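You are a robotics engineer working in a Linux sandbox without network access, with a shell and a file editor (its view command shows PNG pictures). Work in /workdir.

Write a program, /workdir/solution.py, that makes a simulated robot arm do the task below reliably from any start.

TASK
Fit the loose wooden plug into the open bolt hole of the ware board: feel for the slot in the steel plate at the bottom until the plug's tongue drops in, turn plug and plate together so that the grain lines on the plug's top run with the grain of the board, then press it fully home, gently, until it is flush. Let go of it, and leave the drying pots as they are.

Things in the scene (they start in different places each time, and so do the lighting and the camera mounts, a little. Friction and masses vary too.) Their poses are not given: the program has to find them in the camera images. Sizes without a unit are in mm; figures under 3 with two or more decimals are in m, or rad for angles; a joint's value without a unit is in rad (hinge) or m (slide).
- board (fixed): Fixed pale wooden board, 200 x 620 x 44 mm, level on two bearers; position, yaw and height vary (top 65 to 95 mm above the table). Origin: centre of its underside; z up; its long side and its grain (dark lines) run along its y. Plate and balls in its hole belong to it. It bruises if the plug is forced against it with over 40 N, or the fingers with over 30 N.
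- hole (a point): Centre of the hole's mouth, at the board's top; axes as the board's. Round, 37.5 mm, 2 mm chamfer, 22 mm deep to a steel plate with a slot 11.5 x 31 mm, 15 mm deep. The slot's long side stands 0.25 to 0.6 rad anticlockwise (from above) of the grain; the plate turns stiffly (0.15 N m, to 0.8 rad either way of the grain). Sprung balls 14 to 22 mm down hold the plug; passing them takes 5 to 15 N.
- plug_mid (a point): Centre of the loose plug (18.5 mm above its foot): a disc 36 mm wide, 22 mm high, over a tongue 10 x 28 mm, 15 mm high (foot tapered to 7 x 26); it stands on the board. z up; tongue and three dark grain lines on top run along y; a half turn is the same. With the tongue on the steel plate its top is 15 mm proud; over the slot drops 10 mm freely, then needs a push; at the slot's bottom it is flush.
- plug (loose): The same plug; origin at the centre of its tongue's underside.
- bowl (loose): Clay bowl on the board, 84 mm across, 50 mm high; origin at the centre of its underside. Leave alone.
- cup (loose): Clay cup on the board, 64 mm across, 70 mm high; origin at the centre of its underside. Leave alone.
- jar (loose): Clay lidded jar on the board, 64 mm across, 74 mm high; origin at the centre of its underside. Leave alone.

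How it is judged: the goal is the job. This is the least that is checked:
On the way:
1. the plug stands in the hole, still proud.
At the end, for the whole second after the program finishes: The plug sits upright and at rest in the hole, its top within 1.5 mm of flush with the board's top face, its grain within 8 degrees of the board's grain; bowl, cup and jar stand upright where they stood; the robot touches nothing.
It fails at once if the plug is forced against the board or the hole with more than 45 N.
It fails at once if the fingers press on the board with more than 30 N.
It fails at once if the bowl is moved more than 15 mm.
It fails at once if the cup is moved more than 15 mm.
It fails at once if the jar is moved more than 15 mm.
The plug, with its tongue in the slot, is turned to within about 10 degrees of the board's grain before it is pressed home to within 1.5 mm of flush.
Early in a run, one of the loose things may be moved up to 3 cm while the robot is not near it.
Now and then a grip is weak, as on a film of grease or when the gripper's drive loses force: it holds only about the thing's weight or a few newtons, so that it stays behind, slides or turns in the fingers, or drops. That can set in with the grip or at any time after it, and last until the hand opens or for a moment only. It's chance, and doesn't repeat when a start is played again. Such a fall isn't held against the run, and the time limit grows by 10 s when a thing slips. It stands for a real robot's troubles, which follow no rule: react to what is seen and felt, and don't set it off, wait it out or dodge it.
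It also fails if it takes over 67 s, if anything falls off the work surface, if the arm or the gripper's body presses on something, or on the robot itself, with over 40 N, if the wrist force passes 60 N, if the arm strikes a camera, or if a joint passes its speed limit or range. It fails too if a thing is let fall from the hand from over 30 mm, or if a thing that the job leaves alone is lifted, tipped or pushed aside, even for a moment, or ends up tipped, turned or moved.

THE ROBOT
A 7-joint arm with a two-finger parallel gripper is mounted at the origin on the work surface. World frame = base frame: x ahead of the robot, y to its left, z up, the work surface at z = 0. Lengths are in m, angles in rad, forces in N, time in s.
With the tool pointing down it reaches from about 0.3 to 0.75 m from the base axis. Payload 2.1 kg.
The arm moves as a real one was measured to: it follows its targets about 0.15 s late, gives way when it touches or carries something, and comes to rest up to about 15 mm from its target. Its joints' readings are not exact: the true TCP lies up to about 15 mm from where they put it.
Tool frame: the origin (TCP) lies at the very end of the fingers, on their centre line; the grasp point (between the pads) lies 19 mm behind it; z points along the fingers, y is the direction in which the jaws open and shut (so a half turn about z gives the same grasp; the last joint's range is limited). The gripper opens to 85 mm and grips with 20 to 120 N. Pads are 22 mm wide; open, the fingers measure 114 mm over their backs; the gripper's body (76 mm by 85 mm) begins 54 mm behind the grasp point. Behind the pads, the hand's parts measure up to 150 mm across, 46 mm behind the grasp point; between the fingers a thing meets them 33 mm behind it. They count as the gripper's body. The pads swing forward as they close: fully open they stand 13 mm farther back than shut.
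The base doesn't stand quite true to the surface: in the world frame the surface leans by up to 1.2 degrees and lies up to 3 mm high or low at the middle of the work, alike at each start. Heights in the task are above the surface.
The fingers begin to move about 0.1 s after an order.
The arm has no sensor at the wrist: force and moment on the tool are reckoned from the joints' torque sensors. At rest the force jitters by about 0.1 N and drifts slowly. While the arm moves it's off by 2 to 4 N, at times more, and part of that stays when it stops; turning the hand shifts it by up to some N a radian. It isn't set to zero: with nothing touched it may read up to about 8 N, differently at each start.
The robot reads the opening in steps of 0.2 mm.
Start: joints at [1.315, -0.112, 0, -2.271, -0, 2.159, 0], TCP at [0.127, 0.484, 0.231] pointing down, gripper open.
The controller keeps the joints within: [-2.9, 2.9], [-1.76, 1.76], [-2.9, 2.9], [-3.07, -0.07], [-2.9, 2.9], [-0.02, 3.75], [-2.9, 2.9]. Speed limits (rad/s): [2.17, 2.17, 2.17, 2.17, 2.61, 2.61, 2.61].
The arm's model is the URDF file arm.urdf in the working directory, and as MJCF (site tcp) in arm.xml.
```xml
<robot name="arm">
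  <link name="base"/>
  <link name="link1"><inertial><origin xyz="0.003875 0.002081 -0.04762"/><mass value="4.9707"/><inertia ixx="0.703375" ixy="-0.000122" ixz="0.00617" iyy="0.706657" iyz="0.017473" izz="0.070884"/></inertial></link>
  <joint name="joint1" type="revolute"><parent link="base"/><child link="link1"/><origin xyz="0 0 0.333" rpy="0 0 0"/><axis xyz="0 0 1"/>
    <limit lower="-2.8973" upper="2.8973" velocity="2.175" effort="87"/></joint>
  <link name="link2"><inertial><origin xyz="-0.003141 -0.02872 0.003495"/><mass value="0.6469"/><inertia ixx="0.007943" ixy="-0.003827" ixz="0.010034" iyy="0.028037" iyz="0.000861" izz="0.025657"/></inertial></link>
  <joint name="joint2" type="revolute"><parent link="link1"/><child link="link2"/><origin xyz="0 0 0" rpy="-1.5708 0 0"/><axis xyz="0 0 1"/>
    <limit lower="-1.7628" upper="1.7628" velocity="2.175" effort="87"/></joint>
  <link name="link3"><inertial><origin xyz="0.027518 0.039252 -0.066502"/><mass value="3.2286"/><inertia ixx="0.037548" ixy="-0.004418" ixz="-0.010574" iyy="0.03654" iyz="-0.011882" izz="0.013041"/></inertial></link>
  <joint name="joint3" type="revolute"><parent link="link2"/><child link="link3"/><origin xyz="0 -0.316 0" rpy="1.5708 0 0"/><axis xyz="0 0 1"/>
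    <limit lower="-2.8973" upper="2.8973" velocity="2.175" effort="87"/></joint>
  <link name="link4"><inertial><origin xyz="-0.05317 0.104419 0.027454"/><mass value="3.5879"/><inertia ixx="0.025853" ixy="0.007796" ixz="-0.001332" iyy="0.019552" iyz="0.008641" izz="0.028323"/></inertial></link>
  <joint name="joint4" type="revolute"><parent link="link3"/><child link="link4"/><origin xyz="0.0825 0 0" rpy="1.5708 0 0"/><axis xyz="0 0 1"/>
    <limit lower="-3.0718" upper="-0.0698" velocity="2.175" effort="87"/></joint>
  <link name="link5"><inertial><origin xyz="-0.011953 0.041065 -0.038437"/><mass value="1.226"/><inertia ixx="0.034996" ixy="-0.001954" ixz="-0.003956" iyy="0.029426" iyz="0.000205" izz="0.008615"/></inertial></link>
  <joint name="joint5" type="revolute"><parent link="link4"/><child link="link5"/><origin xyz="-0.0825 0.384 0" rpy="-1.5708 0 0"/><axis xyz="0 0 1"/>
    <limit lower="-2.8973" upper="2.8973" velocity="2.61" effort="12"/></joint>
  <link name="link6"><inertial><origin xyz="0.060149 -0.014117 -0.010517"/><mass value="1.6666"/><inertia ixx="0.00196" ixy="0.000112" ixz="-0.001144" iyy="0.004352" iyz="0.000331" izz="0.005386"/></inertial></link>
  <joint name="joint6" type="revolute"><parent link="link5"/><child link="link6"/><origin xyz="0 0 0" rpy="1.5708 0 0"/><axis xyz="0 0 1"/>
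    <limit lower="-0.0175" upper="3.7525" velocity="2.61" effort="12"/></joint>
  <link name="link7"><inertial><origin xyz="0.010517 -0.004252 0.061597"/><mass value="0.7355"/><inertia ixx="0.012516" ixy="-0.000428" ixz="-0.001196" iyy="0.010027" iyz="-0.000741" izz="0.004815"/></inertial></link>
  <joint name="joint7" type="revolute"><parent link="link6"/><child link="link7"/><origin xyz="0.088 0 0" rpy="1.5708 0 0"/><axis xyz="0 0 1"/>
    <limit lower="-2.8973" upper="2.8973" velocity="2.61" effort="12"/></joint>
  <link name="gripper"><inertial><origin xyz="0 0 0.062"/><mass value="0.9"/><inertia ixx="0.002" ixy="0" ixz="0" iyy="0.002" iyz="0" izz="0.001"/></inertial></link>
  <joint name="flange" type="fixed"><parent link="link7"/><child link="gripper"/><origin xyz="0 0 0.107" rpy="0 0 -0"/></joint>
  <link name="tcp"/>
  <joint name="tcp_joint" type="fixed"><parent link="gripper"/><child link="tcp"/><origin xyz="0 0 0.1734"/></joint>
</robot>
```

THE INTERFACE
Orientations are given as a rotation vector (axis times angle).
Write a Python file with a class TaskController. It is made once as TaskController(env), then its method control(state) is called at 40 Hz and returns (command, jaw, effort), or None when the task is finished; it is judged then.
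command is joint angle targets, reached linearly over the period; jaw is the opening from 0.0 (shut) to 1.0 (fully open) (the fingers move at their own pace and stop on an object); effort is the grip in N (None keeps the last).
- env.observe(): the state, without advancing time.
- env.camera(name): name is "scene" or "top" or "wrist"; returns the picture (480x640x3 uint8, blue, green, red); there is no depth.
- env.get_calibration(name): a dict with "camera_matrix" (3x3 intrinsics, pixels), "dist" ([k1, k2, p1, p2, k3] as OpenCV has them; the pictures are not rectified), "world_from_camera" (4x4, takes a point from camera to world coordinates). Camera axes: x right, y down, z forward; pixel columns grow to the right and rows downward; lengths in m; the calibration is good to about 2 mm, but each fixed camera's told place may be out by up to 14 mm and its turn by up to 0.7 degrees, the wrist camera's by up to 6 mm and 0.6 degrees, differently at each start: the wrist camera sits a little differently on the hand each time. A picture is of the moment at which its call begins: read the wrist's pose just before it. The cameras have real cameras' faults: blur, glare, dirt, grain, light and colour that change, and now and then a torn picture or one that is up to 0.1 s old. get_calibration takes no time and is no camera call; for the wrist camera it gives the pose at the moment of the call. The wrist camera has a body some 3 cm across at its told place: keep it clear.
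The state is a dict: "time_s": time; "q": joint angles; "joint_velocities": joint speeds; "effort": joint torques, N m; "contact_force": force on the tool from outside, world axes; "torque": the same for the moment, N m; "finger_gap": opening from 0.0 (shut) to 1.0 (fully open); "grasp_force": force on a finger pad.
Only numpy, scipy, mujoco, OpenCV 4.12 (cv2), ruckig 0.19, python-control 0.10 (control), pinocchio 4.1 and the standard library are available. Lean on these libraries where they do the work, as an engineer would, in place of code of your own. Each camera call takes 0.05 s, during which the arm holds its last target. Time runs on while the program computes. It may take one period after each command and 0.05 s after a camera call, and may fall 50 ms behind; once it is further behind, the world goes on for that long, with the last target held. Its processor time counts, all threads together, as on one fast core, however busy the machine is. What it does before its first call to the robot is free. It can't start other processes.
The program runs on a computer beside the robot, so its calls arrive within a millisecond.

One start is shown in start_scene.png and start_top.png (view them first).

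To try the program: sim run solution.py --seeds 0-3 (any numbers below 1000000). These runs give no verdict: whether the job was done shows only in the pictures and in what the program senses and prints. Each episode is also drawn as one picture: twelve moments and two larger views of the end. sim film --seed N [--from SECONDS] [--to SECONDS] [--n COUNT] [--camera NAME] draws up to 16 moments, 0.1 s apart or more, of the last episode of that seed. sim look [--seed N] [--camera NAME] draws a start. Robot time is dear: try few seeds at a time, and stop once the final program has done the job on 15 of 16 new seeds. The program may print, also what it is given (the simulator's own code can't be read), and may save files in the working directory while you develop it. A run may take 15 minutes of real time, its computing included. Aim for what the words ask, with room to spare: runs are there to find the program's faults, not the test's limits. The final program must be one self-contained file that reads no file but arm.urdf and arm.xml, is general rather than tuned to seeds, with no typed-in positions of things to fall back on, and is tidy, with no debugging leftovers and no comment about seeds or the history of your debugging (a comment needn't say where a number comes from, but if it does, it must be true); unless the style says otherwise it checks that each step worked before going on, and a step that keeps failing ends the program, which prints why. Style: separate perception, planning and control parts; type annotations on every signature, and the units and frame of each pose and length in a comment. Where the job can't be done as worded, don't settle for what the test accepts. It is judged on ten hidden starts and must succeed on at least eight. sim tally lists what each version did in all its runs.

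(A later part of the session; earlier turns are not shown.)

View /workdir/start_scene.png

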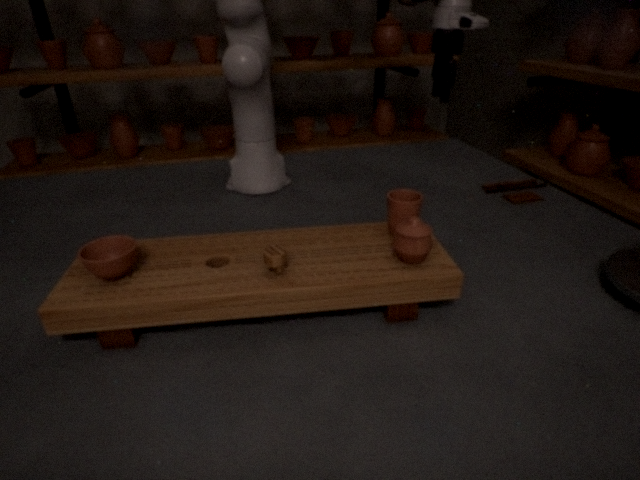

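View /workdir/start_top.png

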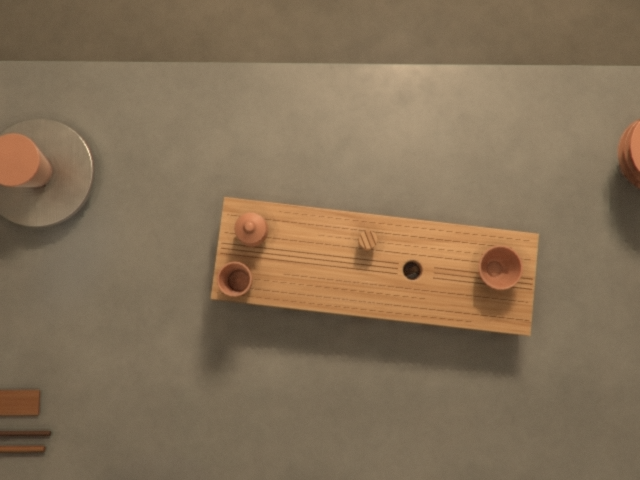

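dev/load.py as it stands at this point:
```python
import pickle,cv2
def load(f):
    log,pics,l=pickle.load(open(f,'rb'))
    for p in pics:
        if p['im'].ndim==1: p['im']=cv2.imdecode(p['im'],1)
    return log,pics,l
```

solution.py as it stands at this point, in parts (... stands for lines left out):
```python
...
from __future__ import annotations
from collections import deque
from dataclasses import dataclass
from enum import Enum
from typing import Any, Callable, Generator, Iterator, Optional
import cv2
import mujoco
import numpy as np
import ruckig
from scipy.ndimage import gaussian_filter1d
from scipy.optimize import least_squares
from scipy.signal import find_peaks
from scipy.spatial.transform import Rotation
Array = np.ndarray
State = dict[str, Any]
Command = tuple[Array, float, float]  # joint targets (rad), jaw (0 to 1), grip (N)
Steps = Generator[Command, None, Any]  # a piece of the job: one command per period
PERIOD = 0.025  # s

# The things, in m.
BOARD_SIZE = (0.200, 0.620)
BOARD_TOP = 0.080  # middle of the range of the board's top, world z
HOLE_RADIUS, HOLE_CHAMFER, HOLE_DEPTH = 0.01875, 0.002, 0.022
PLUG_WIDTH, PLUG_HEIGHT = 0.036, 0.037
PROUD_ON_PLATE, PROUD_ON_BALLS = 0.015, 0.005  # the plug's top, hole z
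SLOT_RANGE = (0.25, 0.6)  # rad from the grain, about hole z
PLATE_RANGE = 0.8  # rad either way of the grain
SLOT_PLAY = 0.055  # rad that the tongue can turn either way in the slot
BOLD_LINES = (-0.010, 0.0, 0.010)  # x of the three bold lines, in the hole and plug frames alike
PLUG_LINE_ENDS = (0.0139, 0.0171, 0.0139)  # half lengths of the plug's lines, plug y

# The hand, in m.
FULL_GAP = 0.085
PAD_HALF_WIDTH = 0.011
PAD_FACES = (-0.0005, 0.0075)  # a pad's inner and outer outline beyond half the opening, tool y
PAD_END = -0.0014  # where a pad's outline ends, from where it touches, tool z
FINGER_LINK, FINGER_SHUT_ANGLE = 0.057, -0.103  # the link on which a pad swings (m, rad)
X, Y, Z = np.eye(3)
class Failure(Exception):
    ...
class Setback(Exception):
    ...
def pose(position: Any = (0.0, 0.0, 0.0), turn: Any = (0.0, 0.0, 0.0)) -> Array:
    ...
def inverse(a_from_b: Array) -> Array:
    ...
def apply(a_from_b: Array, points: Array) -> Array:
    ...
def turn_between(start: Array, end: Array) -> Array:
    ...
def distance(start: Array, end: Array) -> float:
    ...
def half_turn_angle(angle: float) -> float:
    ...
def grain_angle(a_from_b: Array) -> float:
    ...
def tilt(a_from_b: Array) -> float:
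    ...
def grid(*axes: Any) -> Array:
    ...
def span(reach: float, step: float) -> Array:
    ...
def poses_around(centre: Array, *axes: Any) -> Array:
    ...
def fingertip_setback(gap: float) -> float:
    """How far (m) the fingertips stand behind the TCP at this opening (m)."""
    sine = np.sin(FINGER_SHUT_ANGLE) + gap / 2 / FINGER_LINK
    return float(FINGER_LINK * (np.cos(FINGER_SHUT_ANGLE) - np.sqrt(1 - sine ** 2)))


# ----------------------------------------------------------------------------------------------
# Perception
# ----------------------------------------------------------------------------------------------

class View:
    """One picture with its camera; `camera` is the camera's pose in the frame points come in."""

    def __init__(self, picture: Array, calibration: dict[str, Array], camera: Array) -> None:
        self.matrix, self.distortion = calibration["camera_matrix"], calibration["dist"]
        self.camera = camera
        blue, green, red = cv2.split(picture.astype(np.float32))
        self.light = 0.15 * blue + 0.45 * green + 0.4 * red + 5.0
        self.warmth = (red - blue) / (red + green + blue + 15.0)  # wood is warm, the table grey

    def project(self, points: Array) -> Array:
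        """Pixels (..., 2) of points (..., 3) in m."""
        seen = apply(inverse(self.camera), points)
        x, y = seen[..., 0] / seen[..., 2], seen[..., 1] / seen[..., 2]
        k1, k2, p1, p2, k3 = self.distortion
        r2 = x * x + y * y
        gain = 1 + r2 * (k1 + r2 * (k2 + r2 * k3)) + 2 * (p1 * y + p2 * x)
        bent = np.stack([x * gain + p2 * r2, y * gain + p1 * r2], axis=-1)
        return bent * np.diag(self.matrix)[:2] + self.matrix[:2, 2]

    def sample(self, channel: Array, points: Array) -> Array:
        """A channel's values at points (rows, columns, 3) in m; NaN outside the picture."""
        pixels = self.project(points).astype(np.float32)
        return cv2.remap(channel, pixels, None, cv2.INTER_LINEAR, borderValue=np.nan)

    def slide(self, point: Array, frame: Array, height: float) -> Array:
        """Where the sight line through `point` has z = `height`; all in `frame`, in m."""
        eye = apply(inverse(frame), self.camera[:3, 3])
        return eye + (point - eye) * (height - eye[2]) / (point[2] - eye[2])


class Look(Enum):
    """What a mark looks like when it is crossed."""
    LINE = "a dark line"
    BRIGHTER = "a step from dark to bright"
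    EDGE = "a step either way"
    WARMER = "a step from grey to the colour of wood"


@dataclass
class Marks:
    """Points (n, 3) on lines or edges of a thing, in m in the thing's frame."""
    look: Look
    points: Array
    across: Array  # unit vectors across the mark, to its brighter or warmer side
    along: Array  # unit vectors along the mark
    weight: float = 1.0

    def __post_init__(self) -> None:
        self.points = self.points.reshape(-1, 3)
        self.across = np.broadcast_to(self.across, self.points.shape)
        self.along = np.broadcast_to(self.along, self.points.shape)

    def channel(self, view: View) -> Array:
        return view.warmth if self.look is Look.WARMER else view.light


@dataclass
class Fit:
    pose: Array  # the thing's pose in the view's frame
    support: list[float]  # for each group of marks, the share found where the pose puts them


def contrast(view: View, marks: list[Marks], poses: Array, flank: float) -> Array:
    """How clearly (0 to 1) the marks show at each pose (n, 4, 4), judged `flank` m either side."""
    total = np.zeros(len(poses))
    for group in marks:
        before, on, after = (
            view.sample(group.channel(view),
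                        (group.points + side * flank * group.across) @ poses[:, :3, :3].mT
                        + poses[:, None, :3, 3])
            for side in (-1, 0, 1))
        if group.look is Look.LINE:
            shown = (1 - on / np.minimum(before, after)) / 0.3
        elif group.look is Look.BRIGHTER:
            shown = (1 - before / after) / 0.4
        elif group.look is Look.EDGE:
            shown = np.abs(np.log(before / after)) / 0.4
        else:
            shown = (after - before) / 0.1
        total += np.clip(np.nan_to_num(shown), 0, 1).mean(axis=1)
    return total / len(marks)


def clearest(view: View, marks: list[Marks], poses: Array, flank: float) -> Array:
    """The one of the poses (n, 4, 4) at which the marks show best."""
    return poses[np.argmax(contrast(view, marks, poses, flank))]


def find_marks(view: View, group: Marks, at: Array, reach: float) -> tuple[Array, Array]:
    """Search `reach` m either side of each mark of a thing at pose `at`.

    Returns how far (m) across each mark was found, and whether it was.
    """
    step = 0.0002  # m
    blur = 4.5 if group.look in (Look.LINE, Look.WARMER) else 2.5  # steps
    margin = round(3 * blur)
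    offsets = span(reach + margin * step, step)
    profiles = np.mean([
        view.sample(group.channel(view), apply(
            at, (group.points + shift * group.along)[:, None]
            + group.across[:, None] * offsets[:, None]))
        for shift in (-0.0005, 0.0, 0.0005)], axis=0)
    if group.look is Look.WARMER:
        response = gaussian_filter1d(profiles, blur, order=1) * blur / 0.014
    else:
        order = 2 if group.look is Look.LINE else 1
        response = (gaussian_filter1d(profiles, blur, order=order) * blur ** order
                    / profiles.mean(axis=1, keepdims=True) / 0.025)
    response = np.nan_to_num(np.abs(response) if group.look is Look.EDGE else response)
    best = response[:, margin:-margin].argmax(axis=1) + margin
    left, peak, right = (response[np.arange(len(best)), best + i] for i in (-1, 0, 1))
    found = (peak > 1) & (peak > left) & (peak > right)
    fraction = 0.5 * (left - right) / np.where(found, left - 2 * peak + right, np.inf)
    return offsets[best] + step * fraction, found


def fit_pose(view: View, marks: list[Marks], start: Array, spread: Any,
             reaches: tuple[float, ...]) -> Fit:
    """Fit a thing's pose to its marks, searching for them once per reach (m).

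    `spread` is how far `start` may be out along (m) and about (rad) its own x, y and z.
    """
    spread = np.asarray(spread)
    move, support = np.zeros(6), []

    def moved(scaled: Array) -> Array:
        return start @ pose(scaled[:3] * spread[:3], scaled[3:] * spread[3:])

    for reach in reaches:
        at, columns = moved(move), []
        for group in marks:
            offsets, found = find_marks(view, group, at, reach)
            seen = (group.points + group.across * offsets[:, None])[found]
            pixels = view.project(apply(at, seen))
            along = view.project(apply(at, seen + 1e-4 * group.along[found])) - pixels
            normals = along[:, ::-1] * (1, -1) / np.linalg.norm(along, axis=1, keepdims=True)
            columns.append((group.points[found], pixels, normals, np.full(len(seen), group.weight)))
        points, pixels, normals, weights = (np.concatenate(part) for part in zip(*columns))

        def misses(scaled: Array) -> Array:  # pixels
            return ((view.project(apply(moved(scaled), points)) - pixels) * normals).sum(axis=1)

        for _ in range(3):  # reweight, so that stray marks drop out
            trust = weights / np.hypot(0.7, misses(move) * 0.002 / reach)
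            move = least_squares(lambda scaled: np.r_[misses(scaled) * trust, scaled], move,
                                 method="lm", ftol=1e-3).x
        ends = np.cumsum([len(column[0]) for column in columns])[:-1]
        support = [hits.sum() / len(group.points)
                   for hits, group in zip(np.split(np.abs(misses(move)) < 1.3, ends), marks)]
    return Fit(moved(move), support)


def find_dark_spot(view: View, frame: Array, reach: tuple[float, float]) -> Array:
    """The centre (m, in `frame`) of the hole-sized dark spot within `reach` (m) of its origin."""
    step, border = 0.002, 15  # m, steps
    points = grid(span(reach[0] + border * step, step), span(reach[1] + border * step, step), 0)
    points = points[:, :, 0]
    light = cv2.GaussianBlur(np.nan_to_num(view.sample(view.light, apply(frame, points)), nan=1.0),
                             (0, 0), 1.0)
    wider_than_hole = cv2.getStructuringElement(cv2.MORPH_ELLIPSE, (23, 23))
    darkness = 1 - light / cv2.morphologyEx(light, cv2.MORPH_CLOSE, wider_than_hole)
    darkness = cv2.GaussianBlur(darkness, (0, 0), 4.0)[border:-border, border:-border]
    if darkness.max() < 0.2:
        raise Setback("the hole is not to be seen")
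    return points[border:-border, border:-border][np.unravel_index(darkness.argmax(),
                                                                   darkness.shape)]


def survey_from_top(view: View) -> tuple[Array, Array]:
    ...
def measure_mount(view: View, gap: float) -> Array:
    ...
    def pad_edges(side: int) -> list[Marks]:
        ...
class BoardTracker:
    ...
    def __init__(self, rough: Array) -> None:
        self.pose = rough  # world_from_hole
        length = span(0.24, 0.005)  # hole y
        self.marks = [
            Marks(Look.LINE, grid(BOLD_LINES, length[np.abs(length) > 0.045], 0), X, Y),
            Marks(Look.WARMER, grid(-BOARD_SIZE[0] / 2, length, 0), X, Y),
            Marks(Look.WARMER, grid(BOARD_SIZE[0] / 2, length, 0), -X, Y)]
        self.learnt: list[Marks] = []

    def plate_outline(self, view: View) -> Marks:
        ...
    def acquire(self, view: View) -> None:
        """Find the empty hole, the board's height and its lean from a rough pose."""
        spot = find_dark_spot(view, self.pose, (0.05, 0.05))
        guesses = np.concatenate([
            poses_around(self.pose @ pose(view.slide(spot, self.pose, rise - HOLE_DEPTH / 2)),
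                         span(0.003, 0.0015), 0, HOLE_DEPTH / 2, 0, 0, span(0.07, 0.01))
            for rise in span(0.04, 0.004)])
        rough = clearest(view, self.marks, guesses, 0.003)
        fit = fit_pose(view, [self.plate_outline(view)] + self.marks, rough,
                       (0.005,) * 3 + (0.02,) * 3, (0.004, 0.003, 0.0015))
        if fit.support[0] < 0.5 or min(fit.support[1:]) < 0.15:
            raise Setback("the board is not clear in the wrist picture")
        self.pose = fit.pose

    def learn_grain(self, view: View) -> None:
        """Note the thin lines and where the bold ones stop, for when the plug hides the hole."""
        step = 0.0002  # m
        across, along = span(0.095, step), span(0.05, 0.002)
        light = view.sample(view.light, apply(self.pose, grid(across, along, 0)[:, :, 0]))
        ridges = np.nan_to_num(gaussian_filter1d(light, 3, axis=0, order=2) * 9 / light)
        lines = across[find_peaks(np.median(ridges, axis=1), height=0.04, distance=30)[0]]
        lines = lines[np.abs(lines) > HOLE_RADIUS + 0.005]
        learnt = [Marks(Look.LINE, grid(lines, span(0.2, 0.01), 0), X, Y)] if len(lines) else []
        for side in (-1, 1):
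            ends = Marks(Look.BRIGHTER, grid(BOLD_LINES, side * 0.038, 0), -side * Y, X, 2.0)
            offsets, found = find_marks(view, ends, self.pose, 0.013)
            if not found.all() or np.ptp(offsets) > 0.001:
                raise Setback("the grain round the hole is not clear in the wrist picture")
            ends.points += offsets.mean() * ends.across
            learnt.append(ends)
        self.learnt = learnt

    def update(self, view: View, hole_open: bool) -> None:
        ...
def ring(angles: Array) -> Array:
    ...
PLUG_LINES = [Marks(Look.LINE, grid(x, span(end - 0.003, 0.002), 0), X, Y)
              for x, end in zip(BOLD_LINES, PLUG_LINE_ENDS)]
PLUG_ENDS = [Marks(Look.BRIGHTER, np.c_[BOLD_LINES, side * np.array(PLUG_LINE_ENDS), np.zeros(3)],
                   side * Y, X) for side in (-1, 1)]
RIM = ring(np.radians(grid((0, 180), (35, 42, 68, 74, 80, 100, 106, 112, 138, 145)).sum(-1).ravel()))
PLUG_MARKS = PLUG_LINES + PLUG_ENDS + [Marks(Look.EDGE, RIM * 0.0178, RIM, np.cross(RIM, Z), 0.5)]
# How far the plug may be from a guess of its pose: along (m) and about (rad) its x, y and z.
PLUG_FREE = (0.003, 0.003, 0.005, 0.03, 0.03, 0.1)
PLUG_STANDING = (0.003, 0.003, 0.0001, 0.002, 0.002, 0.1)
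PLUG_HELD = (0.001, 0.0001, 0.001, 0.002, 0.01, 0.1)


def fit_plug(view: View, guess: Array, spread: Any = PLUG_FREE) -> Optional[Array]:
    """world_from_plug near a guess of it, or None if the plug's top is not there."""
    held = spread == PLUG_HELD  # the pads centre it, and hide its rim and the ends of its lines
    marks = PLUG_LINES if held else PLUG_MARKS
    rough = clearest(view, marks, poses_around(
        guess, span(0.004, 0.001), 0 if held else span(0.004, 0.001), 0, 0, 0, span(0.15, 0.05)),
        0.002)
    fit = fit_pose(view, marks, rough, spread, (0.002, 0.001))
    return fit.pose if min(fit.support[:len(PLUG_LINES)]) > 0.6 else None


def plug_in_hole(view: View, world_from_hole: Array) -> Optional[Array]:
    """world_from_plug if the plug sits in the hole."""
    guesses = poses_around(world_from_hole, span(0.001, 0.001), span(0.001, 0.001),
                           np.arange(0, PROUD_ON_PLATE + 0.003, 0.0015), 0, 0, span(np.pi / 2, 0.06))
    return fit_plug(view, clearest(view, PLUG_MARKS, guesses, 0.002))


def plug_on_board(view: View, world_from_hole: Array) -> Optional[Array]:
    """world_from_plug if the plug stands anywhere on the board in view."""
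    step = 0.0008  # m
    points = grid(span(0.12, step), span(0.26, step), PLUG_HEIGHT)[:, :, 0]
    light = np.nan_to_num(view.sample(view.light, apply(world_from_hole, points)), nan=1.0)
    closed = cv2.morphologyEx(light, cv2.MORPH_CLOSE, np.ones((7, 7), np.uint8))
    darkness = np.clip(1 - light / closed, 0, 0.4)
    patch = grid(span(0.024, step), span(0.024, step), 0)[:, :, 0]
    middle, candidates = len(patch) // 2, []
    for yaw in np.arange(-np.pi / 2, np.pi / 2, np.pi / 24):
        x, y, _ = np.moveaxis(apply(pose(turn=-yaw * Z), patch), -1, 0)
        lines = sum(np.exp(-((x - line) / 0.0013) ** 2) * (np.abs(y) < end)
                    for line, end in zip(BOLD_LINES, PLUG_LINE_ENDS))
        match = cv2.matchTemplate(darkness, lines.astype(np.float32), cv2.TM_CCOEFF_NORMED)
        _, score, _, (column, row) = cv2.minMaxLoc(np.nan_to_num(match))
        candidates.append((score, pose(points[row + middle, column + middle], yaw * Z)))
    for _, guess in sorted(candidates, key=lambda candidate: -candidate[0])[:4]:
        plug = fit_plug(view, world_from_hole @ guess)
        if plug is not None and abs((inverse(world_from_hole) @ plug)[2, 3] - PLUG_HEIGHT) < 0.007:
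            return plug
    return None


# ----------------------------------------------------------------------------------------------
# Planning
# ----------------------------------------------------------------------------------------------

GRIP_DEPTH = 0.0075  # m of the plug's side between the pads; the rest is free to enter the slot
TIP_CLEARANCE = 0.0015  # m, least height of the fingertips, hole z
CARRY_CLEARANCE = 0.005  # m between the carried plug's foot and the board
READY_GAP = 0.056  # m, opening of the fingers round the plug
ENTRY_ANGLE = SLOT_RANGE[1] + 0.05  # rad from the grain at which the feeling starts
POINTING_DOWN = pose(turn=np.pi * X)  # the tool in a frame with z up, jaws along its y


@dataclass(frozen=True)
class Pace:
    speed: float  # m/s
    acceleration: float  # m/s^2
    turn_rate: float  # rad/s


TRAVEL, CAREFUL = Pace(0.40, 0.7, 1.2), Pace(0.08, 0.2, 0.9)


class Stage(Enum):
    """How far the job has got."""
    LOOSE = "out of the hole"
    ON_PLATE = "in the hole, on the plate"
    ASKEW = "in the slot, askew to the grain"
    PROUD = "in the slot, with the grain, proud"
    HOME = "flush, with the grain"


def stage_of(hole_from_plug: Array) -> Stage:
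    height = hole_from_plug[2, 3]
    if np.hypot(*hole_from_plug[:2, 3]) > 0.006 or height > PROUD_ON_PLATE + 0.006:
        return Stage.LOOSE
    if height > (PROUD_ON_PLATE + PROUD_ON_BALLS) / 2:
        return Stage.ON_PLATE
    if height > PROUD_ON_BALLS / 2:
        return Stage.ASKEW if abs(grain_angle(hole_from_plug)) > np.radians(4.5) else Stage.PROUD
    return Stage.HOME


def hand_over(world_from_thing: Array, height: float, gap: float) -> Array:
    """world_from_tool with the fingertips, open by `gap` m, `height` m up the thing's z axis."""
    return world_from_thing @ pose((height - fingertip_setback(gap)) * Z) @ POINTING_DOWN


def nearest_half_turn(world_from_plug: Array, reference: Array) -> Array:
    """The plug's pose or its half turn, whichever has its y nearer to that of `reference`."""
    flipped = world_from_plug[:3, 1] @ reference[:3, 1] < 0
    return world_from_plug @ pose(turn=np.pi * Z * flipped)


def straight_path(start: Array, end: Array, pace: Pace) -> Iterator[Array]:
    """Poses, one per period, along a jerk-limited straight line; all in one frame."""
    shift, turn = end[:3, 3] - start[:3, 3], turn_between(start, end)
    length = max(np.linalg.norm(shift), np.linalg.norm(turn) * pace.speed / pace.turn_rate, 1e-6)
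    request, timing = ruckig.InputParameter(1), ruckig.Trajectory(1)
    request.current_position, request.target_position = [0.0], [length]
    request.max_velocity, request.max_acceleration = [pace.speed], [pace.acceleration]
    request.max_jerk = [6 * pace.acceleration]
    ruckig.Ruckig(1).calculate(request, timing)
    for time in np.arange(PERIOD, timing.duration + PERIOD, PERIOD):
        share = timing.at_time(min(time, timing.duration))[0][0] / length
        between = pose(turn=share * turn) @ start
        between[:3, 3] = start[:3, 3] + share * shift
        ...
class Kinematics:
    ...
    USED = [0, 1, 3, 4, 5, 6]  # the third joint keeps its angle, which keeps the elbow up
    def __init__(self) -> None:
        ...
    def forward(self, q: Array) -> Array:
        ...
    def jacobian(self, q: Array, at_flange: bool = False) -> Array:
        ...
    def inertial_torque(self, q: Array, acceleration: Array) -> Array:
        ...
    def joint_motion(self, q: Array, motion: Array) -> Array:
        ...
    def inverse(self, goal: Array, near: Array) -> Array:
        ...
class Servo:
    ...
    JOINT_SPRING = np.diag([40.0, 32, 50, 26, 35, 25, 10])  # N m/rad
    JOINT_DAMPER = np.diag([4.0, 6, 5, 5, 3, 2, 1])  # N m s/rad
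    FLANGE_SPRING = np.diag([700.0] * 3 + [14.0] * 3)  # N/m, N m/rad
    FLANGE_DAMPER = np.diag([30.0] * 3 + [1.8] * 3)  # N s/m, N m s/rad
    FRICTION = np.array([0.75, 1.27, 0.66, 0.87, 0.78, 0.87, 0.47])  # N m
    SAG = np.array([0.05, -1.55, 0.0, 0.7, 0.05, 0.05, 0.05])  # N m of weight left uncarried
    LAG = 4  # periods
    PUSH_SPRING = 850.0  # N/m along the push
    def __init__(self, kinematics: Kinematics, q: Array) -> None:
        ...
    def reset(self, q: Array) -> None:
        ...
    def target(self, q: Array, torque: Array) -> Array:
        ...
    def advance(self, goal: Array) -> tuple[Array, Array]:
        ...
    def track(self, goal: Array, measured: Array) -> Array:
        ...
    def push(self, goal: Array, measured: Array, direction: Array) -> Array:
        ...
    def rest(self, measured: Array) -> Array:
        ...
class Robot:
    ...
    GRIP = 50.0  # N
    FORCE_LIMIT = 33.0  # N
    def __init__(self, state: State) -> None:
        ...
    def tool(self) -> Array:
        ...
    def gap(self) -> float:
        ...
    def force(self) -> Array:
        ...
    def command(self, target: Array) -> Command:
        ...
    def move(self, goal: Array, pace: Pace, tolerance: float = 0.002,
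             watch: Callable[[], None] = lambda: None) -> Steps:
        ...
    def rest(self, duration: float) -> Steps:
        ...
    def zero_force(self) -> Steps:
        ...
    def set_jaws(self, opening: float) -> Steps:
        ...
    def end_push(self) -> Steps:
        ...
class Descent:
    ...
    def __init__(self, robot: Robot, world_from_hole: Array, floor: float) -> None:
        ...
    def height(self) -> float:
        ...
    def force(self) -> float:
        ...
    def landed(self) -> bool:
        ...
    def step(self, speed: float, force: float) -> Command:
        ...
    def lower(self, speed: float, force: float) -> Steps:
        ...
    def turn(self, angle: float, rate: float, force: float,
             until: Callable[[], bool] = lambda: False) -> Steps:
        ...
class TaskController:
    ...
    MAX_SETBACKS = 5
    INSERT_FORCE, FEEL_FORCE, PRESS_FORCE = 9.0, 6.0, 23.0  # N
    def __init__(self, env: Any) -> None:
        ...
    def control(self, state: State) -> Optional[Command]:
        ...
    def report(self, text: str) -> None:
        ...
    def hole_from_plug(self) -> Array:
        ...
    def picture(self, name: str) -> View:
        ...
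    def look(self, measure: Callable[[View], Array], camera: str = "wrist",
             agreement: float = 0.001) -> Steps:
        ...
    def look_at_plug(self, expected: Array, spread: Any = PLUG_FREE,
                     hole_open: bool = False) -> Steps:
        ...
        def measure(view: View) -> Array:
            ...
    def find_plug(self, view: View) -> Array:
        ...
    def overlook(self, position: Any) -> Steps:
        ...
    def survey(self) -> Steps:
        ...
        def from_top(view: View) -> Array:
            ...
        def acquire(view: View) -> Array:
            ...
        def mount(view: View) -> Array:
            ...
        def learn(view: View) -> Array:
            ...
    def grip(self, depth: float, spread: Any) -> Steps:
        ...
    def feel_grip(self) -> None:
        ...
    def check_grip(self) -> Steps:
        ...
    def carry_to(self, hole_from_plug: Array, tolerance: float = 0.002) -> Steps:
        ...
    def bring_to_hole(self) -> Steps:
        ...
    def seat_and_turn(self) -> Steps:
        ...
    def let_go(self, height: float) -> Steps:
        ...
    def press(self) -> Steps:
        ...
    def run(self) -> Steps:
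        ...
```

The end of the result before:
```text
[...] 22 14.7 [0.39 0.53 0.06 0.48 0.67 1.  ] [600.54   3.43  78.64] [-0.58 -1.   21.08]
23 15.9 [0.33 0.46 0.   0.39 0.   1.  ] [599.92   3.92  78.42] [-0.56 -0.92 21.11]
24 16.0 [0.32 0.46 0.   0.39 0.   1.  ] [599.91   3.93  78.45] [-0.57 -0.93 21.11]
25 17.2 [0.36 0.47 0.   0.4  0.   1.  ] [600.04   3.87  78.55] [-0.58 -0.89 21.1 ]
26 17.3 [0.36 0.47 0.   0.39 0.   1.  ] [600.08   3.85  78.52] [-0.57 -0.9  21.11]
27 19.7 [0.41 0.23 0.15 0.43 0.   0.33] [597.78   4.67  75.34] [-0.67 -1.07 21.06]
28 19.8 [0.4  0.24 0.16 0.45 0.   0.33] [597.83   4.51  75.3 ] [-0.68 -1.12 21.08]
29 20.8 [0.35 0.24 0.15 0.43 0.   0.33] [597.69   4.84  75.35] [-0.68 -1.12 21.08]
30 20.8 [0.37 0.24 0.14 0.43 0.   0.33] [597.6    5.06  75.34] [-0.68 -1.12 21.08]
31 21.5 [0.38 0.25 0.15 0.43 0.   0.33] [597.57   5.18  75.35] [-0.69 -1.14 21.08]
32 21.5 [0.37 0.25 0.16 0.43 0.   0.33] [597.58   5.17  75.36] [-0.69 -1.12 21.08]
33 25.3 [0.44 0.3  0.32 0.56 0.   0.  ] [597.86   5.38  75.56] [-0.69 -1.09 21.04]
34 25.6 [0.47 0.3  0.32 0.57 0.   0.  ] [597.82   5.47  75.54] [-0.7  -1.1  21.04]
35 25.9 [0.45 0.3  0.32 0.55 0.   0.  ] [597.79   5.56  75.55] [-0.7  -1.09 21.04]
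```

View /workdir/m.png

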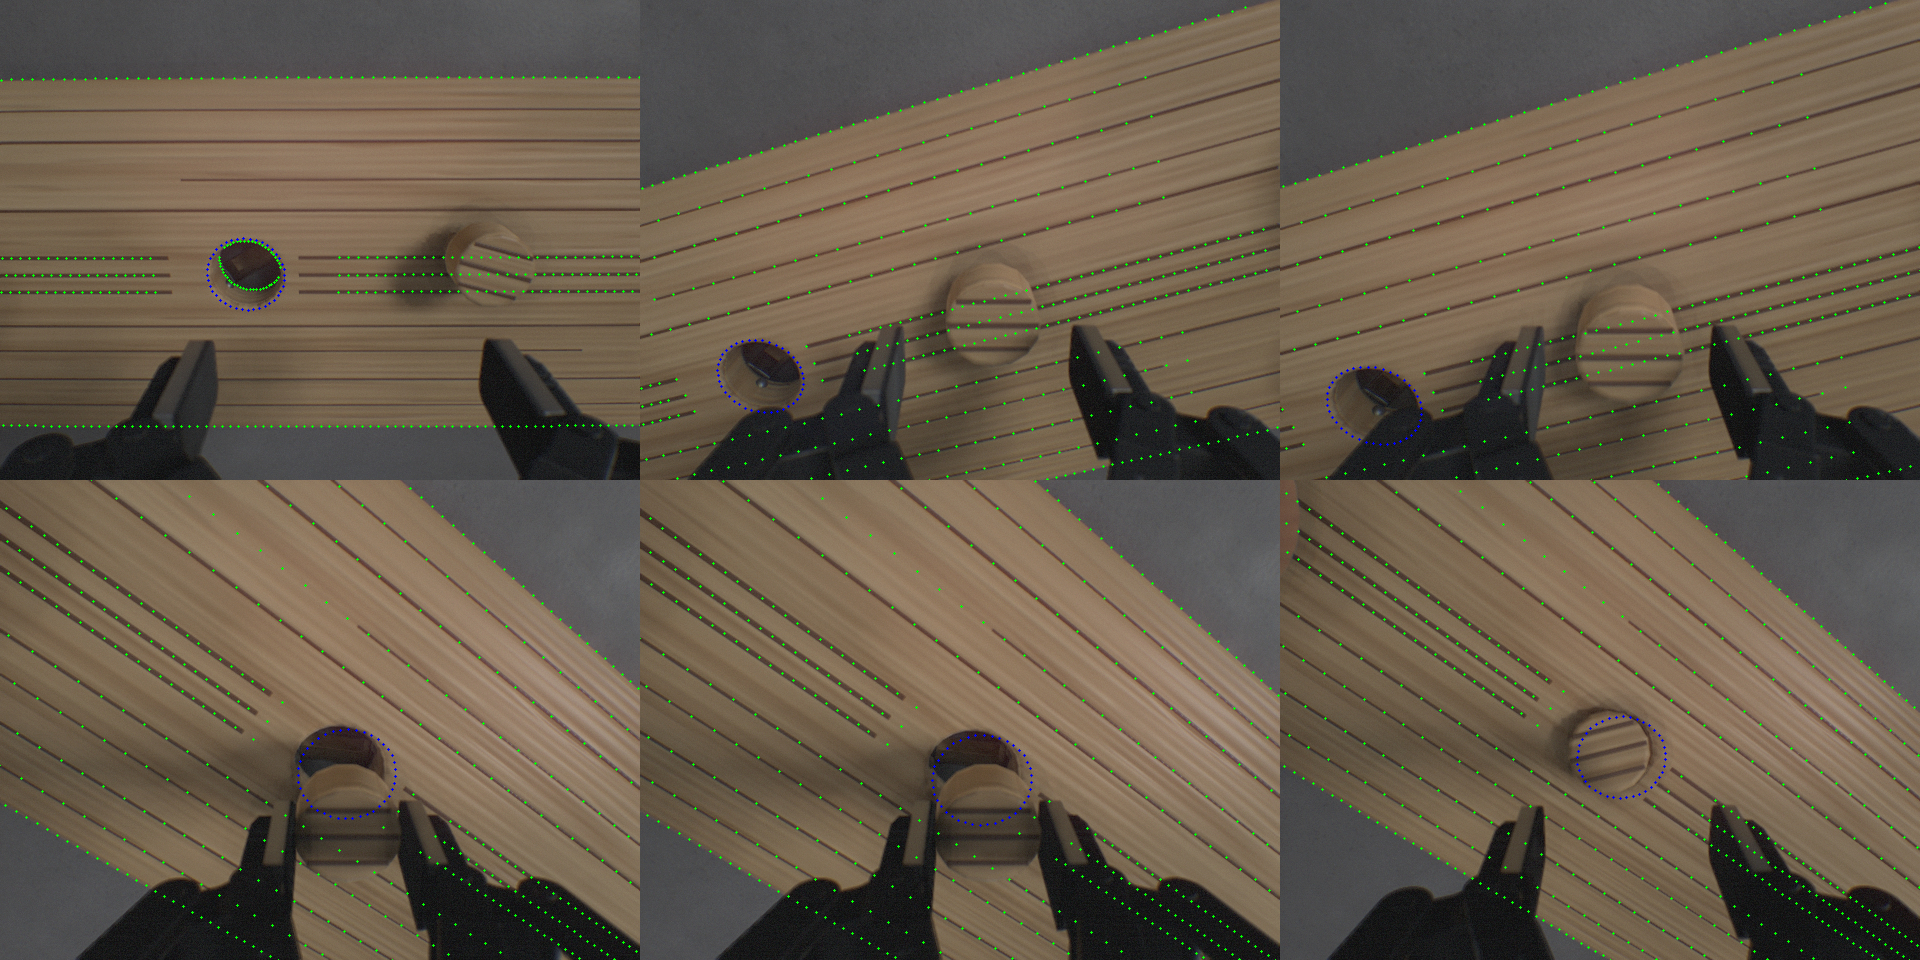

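```bash
cd /workdir; cat > dev/dbg.py <<'E'
import sys,pickle,time; sys.path.insert(0,'.');sys.path.insert(0,'dev')
import solution as S
from solution import *
from load import load
np.set_printoptions(precision=2,suppress=True,linewidth=170)
K=Kinematics();log,pics,learnt=load('data/r2471390.pkl');orig=S.fit_pose
def sh(T): return f'{T[:3,3]*1e3} {np.degrees(Rotation.from_matrix(T[:3,:3]).as_euler("xyz"))}'
def fp(view,marks,start,*a):
    f=orig(view,marks,start,*a);print(np.array(f.support),sh(inverse(B)@start),sh(inverse(B)@f.pose));return f
S.fit_pose=fp
for i in (23,26):
    p=pics[i];B=p['board'];v=View(p['im'],p['cal'],K.forward(p['st']['q'])@p['X']);print(sh(B));plug_in_hole(v,B);print();plug_on_board(v,B)
print([(round(l['time_s'],2),round(l['grasp_force'],1),round(l['finger_gap']*85,1)) for l in log if 11<l['time_s']<15.5][::3])
E
python dev/dbg.py
```

```text
[ 556.59 -110.18   71.45] [ -0.32  -1.27 -21.72]
[0.82 0.67 0.   0.   0.67 0.75] [-1.   0.   1.5] [ 0.    0.   37.82] [-3.74 -1.74  9.99] [ 0.15 -1.4  39.13]

[0. 0. 0. 0. 0. 0.] [90.39 73.54 37.  ] [  0.     0.   -61.09] [90.39 73.54 37.  ] [  0.     0.   -61.09]
[0. 0. 0. 0. 0. 0.] [99.44 67.51 37.  ] [ 0.    0.   73.91] [99.44 67.51 37.  ] [ 0.    0.   73.91]
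[0. 0. 0. 0. 0. 0.] [92.  79.2 37. ] [  0.     0.   -98.59] [92.  79.2 37. ] [  0.     0.   -98.59]
[1.   1.   1.   1.   1.   0.45] [-10.59 -11.19  37.  ] [ 0.    0.   40.36] [-8.43 -9.41 30.82] [ 0.49  0.73 41.55]
[ 556.59 -110.2    71.46] [ -0.32  -1.27 -21.72]
[0.82 0.6  0.   0.   0.33 0.65] [-1.  1.  0.] [ 0.    0.   37.82] [-3.51 -1.32  8.74] [ 0.22 -1.29 38.87]

[0. 0. 0. 0. 0. 0.] [ 31.99 149.54  37.  ] [  0.     0.   -61.09] [ 31.99 149.54  37.  ] [  0.     0.   -61.09]
[0. 0. 0. 0. 0. 0.] [ 24.94 167.86  37.  ] [  0.     0.   -68.59] [ 24.94 167.86  37.  ] [  0.     0.   -68.59]
[0. 0. 0. 0. 0. 0.] [ 24. 164.  37.] [ 0.    0.   -8.59] [ 24. 164.  37.] [ 0.    0.   -8.59]
[0. 0. 0. 0. 0. 0.] [ 32.94 146.54  37.  ] [ 0.    0.   21.41] [ 32.94 146.54  37.  ] [ 0.    0.   21.41]
[(11.03, 0.0, 56.0), (11.1, 0.0, 56.0), (11.28, 0.0, 56.0), (11.35, 0.0, 53.6), (11.43, 0.0, 42.7), (11.5, 49.7, 33.2), (11.57, 49.6, 33.0), (11.65, 49.6, 33.0), (11.72, 49.6, 33.0), (11.8, 49.6, 33.0), (11.88, 49.6, 33.0), (11.95, 49.6, 33.0), (12.03, 49.6, 33.0), (12.1, 49.6, 33.0), (12.18, 49.6, 33.0), (12.25, 49.6, 33.0), (12.32, 49.6, 33.0), (12.4, 49.6, 33.0), (12.57, 49.6, 33.0), (12.65, 49.6, 33.0), (12.72, 49.6, 33.0), (12.8, 49.6, 33.0), (12.88, 49.6, 33.0), (12.95, 49.6, 33.0), (13.03, 49.6, 33.0), (13.1, 49.6, 33.0), (13.18, 49.6, 33.0), (13.25, 49.6, 33.0), (13.32, 49.6, 33.0), (13.4, 49.6, 33.0), (13.47, 49.6, 33.0), (13.55, 49.6, 33.0), (13.62, 49.6, 33.0), (13.7, 49.6, 33.0), (13.78, 49.6, 33.0), (13.85, 49.6, 33.0), (13.93, 49.6, 33.0), (14.0, 49.6, 33.0), (14.07, 49.6, 33.0), (14.15, 49.6, 33.0), (14.22, 49.6, 33.0), (14.3, 49.6, 33.0), (14.38, 49.6, 33.0), (14.45, 49.6, 33.0), (14.53, 49.6, 33.0), (14.6, 42.0, 33.2), (14.68, 3.2, 35.6), (14.75, 1.8, 35.6), (14.82, 49.6, 32.3), (14.9, 49.6, 32.3), (14.97, 49.6, 32.3), (15.05, 49.6, 32.3), (15.12, 49.6, 32.3), (15.2, 49.6, 32.3), (15.28, 49.6, 32.3), (15.35, 49.6, 32.3)]
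```

```bash
cd /workdir; python - <<'E'
s=open('solution.py').read()
def rep(a,b):
    global s
    assert s.count(a)==1,a
    s=s.replace(a,b)
def block(a,b,new):
    global s
    i=s.index(a);j=s.index(b,i) if b else len(s);s=s[:i]+new+s[j:]

rep('''    support: list[float]  # for each group of marks, the share found where the pose puts them
''','''    support: list[float]  # for each group of marks, the share found where the pose puts them
    miss: list[float]  # for each group, the mean distance (pixels, capped) of marks from there
''')
block('def contrast(','def find_marks','''def showing(view: View, group: Marks, poses: Array, flank: float) -> Array:
    """How clearly (0 to 1) each mark shows at each pose (n, 4, 4), judged `flank` m either side."""
    before, on, after = (
        view.sample(group.channel(view),
                    (group.points + side * flank * group.across) @ poses[:, :3, :3].mT
                    + poses[:, None, :3, 3])
        for side in (-1, 0, 1))
    if group.look is Look.LINE:
        shown = (1 - on / np.minimum(before, after)) / 0.3
    elif group.look is Look.BRIGHTER:
        shown = (1 - before / after) / 0.4
    elif group.look is Look.EDGE:
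        shown = np.abs(np.log(before / after)) / 0.4
    else:
        shown = (after - before) / 0.1
    return np.clip(np.nan_to_num(shown), 0, 1)


def clearest(view: View, marks: list[Marks], poses: Array, flank: float) -> Array:
    """The one of the poses (n, 4, 4) at which the marks show best."""
    return poses[np.argmax(sum(group.weight * showing(view, group, poses, flank).mean(axis=1)
                               for group in marks))]


''')
rep("    move, support = np.zeros(6), []\n","    move, cap = np.zeros(6), 1.3  # in spreads; pixels\n")
block('        ends = np.cumsum(','def find_dark_spot','''    groups = np.split(np.abs(misses(move)), np.cumsum([len(column[0]) for column in columns])[:-1])
    return Fit(
        moved(move),
        [(each < cap).sum() / len(group.points) for each, group in zip(groups, marks)],
        [cap - np.maximum(cap - each, 0).sum() / len(group.points)
         for each, group in zip(groups, marks)])


''')
rep('''        self.learnt: list[Marks] = []
''','''        self.ends: list[Marks] = []  # where the bold lines stop, either side of the hole
        self.hole_placed = False  # whether the last picture showed where along the grain it is
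''')
rep('''        rough = clearest(view, self.marks, guesses, 0.003)
        fit = fit_pose(view, [self.plate_outline(view)] + self.marks, rough,
''','''        rough = clearest(view, self.marks[:3], guesses, 0.003)
        fit = fit_pose(view, [self.plate_outline(view)] + self.marks[:3], rough,
''')
block('        learnt = [Marks(Look.LINE, grid(lines','def ring(','''        thin = [Marks(Look.LINE, grid(lines, span(0.2, 0.01), 0), X, Y)] if len(lines) else []
        ends = [Marks(Look.BRIGHTER, grid(BOLD_LINES, side * 0.038, 0), -side * Y, X, 2.0)
                for side in (-1, 1)]
        for end in ends:
            offsets, found = find_marks(view, end, self.pose, 0.013)
            if not found.all() or np.ptp(offsets) > 0.001:
                raise Setback("the grain round the hole is not clear in the wrist picture")
            end.points += offsets.mean() * end.across
        self.marks, self.ends = self.marks[:3] + thin, ends

    def update(self, view: View) -> None:
        """Fit the lines first, then slide the pose along them to where the bold ones stop."""
        spread = (0.003,) * 3 + (0.005,) * 3
        rough = clearest(view, self.marks, poses_around(
            self.pose, span(0.007, 0.001), 0, span(0.003, 0.003), 0, 0, 0), 0.002)
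        fit = fit_pose(view, self.marks, rough, spread, (0.003, 0.0015))
        if fit.support[0] < 0.12:
            raise Setback("the board is not clear in the wrist picture")
        slides = poses_around(fit.pose, 0, span(0.014, 0.0005), 0, 0, 0, 0)
        shown = np.array([
            np.minimum(showing(view, end, slides, 0.001),
                       showing(view, Marks(Look.LINE, end.points - 0.002 * end.across, X, Y),
                               slides, 0.002))
            for end in self.ends]).sum(axis=2)
        best = shown.sum(axis=0).argmax()
        seen = [end for end, clarity in zip(self.ends, shown[:, best]) if clarity > 1.2]
        self.hole_placed = bool(seen)
        if seen:
            fit = fit_pose(view, self.marks + seen, slides[best], spread, (0.0012,))
        self.pose = fit.pose


''')
block('PLUG_FREE = (','# -----','''PLUG_STANDING = (0.003, 0.003, 0.0001, 0.002, 0.002, 0.1)
PLUG_IN_HOLE = (0.0003, 0.0003, 0.003, 0.01, 0.01, 0.1)
PLUG_LEANING = (0.003, 0.003, 0.003, 0.1, 0.1, 0.1)
PLUG_HELD = (0.0003, 0.0001, 0.002, 0.002, 0.03, 0.1)


def fit_plug(view: View, guesses: Array, spread: Any, marks: list[Marks]) -> Optional[Fit]:
    """The plug fitted from the best of some guesses (n, 4, 4), or None if its top is not there."""
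    fit = fit_pose(view, marks, clearest(view, marks, guesses, 0.002), spread, (0.002, 0.001))
    return fit if min(fit.support[:len(PLUG_LINES)]) > 0.6 else None


def plug_near(view: View, expected: Array, spread: Any) -> Optional[Fit]:
    """The free plug close to where it is expected (world_from_plug)."""
    guesses = poses_around(expected, span(0.006, 0.001), span(0.006, 0.001), 0, 0, 0,
                           span(0.1, 0.05))
    return fit_plug(view, guesses, spread, PLUG_MARKS)


def plug_in_hand(view: View, expected: Array) -> Optional[Fit]:
    """The held plug, which may have slid or swung between pads that hide all but its lines."""
    guesses = poses_around(expected, 0, 0, span(0.006, 0.001), 0, span(0.3, 0.05), span(0.3, 0.05))
    return fit_plug(view, guesses, PLUG_HELD, PLUG_LINES)


def plug_in_hole(view: View, world_from_hole: Array) -> Optional[Fit]:
    """The plug upright in the hole."""
    guesses = poses_around(world_from_hole, 0, 0, np.arange(0, PROUD_ON_PLATE + 0.002, 0.001),
                           0, 0, span(np.pi / 2, 0.05))
    return fit_plug(view, guesses, PLUG_IN_HOLE, PLUG_MARKS)


def line_triples(view: View, world_from_hole: Array, height: float,
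                 squeezes: tuple[float, ...]) -> list[Array]:
    """The likeliest poses (hole frame) of the plug's lines as seen on a plane `height` m up.

    A squeeze is a factor on the lines' spacing; a leaning plug shows them closer or wider.
    """
    step = 0.0008  # m
    points = grid(span(0.12, step), span(0.26, step), height)[:, :, 0]
    light = np.nan_to_num(view.sample(view.light, apply(world_from_hole, points)), nan=1.0)
    closed = cv2.morphologyEx(light, cv2.MORPH_CLOSE, np.ones((7, 7), np.uint8))
    darkness = np.clip(1 - light / closed, 0, 0.4)
    darkness += 0.03 * (np.indices(darkness.shape).sum(axis=0) % 2)  # no match on a blank patch
    patch = grid(span(0.024, step), span(0.024, step), 0)[:, :, 0]
    middle, matches = len(patch) // 2, []
    for squeeze, yaw in grid(squeezes, np.arange(24) * np.pi / 24 - np.pi / 2).reshape(-1, 2):
        x, y, _ = np.moveaxis(apply(pose(turn=-yaw * Z), patch), -1, 0)
        lines = sum(np.exp(-((x / squeeze - line) / 0.0013) ** 2) * (np.abs(y) < end)
                    for line, end in zip(BOLD_LINES, PLUG_LINE_ENDS))
        match = cv2.matchTemplate(darkness, lines.astype(np.float32), cv2.TM_CCOEFF_NORMED)
        _, score, _, (column, row) = cv2.minMaxLoc(match)
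        matches.append((score, pose(points[row + middle, column + middle], yaw * Z)))
    distinct: list[Array] = []
    for _, match in sorted(matches, key=lambda scored: -scored[0]):
        if all(distance(match, other) > 0.005 for other in distinct):
            distinct.append(match)
    return distinct[:3]


def plug_standing(view: View, world_from_hole: Array) -> list[Optional[Fit]]:
    """Fits of the plug standing anywhere on the board."""
    return [plug_near(view, world_from_hole @ guess, PLUG_STANDING)
            for guess in line_triples(view, world_from_hole, PLUG_HEIGHT, (1.0,))]


def plug_leaning(view: View, world_from_hole: Array) -> list[Optional[Fit]]:
    """Fits of the plug toppled onto its disc's edge, or caught aslant in the hole's mouth."""
    eye, fits = apply(inverse(world_from_hole), view.camera[:3, 3]), []
    for triple in line_triples(view, world_from_hole, TOPPLED_TOP, (0.5, 0.62, 0.76, 0.92, 1.1)):
        if np.hypot(*view.slide(triple[:3, 3], world_from_hole, 0.02)[:2]) < 0.025:
            leans = grid(span(0.8, 0.1), span(0.8, 0.1), 0).reshape(-1, 3)
            leans, heights = leans[np.linalg.norm(leans, axis=1) < 0.85], span(0.012, 0.004) + 0.024
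        else:
            leans = grid((-1, 1), span(0.5, 0.05)).reshape(-1, 2)
            leans = Rotation.from_rotvec(leans[:, 1:] * Z).apply(
                leans[:, :1] * TOPPLED_LEAN * triple[:3, 1])
            heights = (TOPPLED_TOP,)
        # Whatever the lean, the middle line lies in the plane through it and the camera.
        axes = Rotation.from_rotvec(leans).apply(Z)
        along = np.cross(axes, np.cross(triple[:3, 1], triple[:3, 3] - eye))
        along /= np.linalg.norm(along, axis=1, keepdims=True)
        guesses = np.tile(np.eye(4), (len(heights), len(axes), 1, 1))
        guesses[:, :, :3, :3] = np.stack([np.cross(along, axes), along, axes], axis=-1)
        for row, height in zip(guesses, heights):
            row[:, :3, 3] = view.slide(triple[:3, 3], world_from_hole, height)
        # Leans either side of the sight line look much alike, so each quarter gets its own fit.
        aside = (axes - (eye - triple[:3, 3]) / np.linalg.norm(eye - triple[:3, 3]))[:, :2] > 0
        for quarter in np.unique(aside, axis=0):
            share = world_from_hole @ guesses[:, (aside == quarter).all(axis=1)].reshape(-1, 4, 4)
            fits.append(plug_near(view, clearest(view, PLUG_MARKS, share, 0.002), PLUG_LEANING))
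    return fits


def find_plug(view: View, world_from_hole: Array) -> Array:
    """world_from_plug, wherever and however the plug rests in the view."""
    for search in (lambda *both: [plug_in_hole(*both)], plug_standing, plug_leaning):
        fits = [fit for fit in search(view, world_from_hole)
                if fit is not None and max(fit.miss[:len(PLUG_LINES)]) < 0.5]
        if fits:
            return min(fits, key=lambda fit: sum(fit.miss)).pose
    raise Setback("the plug is not to be seen")


''')
rep('''SLOT_RANGE = (''','''TOPPLED_LEAN, TOPPLED_TOP = 0.8, 0.028  # a plug toppled onto its disc's edge (rad; m, hole z)
SLOT_RANGE = (''')
open('solution.py','w').write(s)
E
cat > dev/find.py <<'E'
import sys,pickle,time; sys.path.insert(0,'.');sys.path.insert(0,'dev')
import solution as S
from solution import *
from load import load
np.set_printoptions(precision=2,suppress=True,linewidth=190);cv2.setNumThreads(1)
K=Kinematics();log,pics,learnt=load(sys.argv[1]);show=eval(sys.argv[2]);Z_=[]
def sh(T): return f'{T[:3,3]*1e3} axis {T[:3,2]} tilt {np.degrees(tilt(T)):.0f} yaw {np.degrees(grain_angle(T)):.1f}'
B=BoardTracker(pics[8]['board'])
for i in range(8,max(show)+1):
    p=pics[i];tool=K.forward(p['st']['q']);v=View(p['im'],p['cal'],tool@p['X'])
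    try:
        if i<10: B.acquire(v);B.learn_grain(v)
        else: t=time.time();B.update(v);t=time.time()-t
    except Setback as e: print(i,e)
    if i in show:
        print(i,round(p['st']['time_s'],1),B.pose[:3,3]*1e3,B.hole_placed,round(t,3))
        for n,f in (('hole',lambda *a:[plug_in_hole(*a)]),('stand',plug_standing),('lean',plug_leaning)):
            t=time.time();F=f(v,B.pose);t=time.time()-t
            for x in F:
                if x: print('   ',n,round(t,2),np.array(x.miss),round(sum(x.miss),2),sh(inverse(B.pose)@x.pose))
E
export OMP_NUM_THREADS=1; python dev/find.py data/r2471390.pkl 10,12,20,23,50; python dev/find.py data/r2472150.pkl 10,12,28,32,35
```

```text
Traceback (most recent call last):
  File "/workdir/dev/find.py", line 2, in <module>
    import solution as S
  File "/workdir/solution.py", line 877, in <module>
    class TaskController:
  File "/workdir/solution.py", line 936, in TaskController
    def look_at_plug(self, expected: Array, spread: Any = PLUG_FREE,
                                                          ^^^^^^^^^
NameError: name 'PLUG_FREE' is not defined
Traceback (most recent call last):
  File "/workdir/dev/find.py", line 2, in <module>
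    import solution as S
  File "/workdir/solution.py", line 877, in <module>
    class TaskController:
  File "/workdir/solution.py", line 936, in TaskController
    def look_at_plug(self, expected: Array, spread: Any = PLUG_FREE,
                                                          ^^^^^^^^^
NameError: name 'PLUG_FREE' is not defined
```

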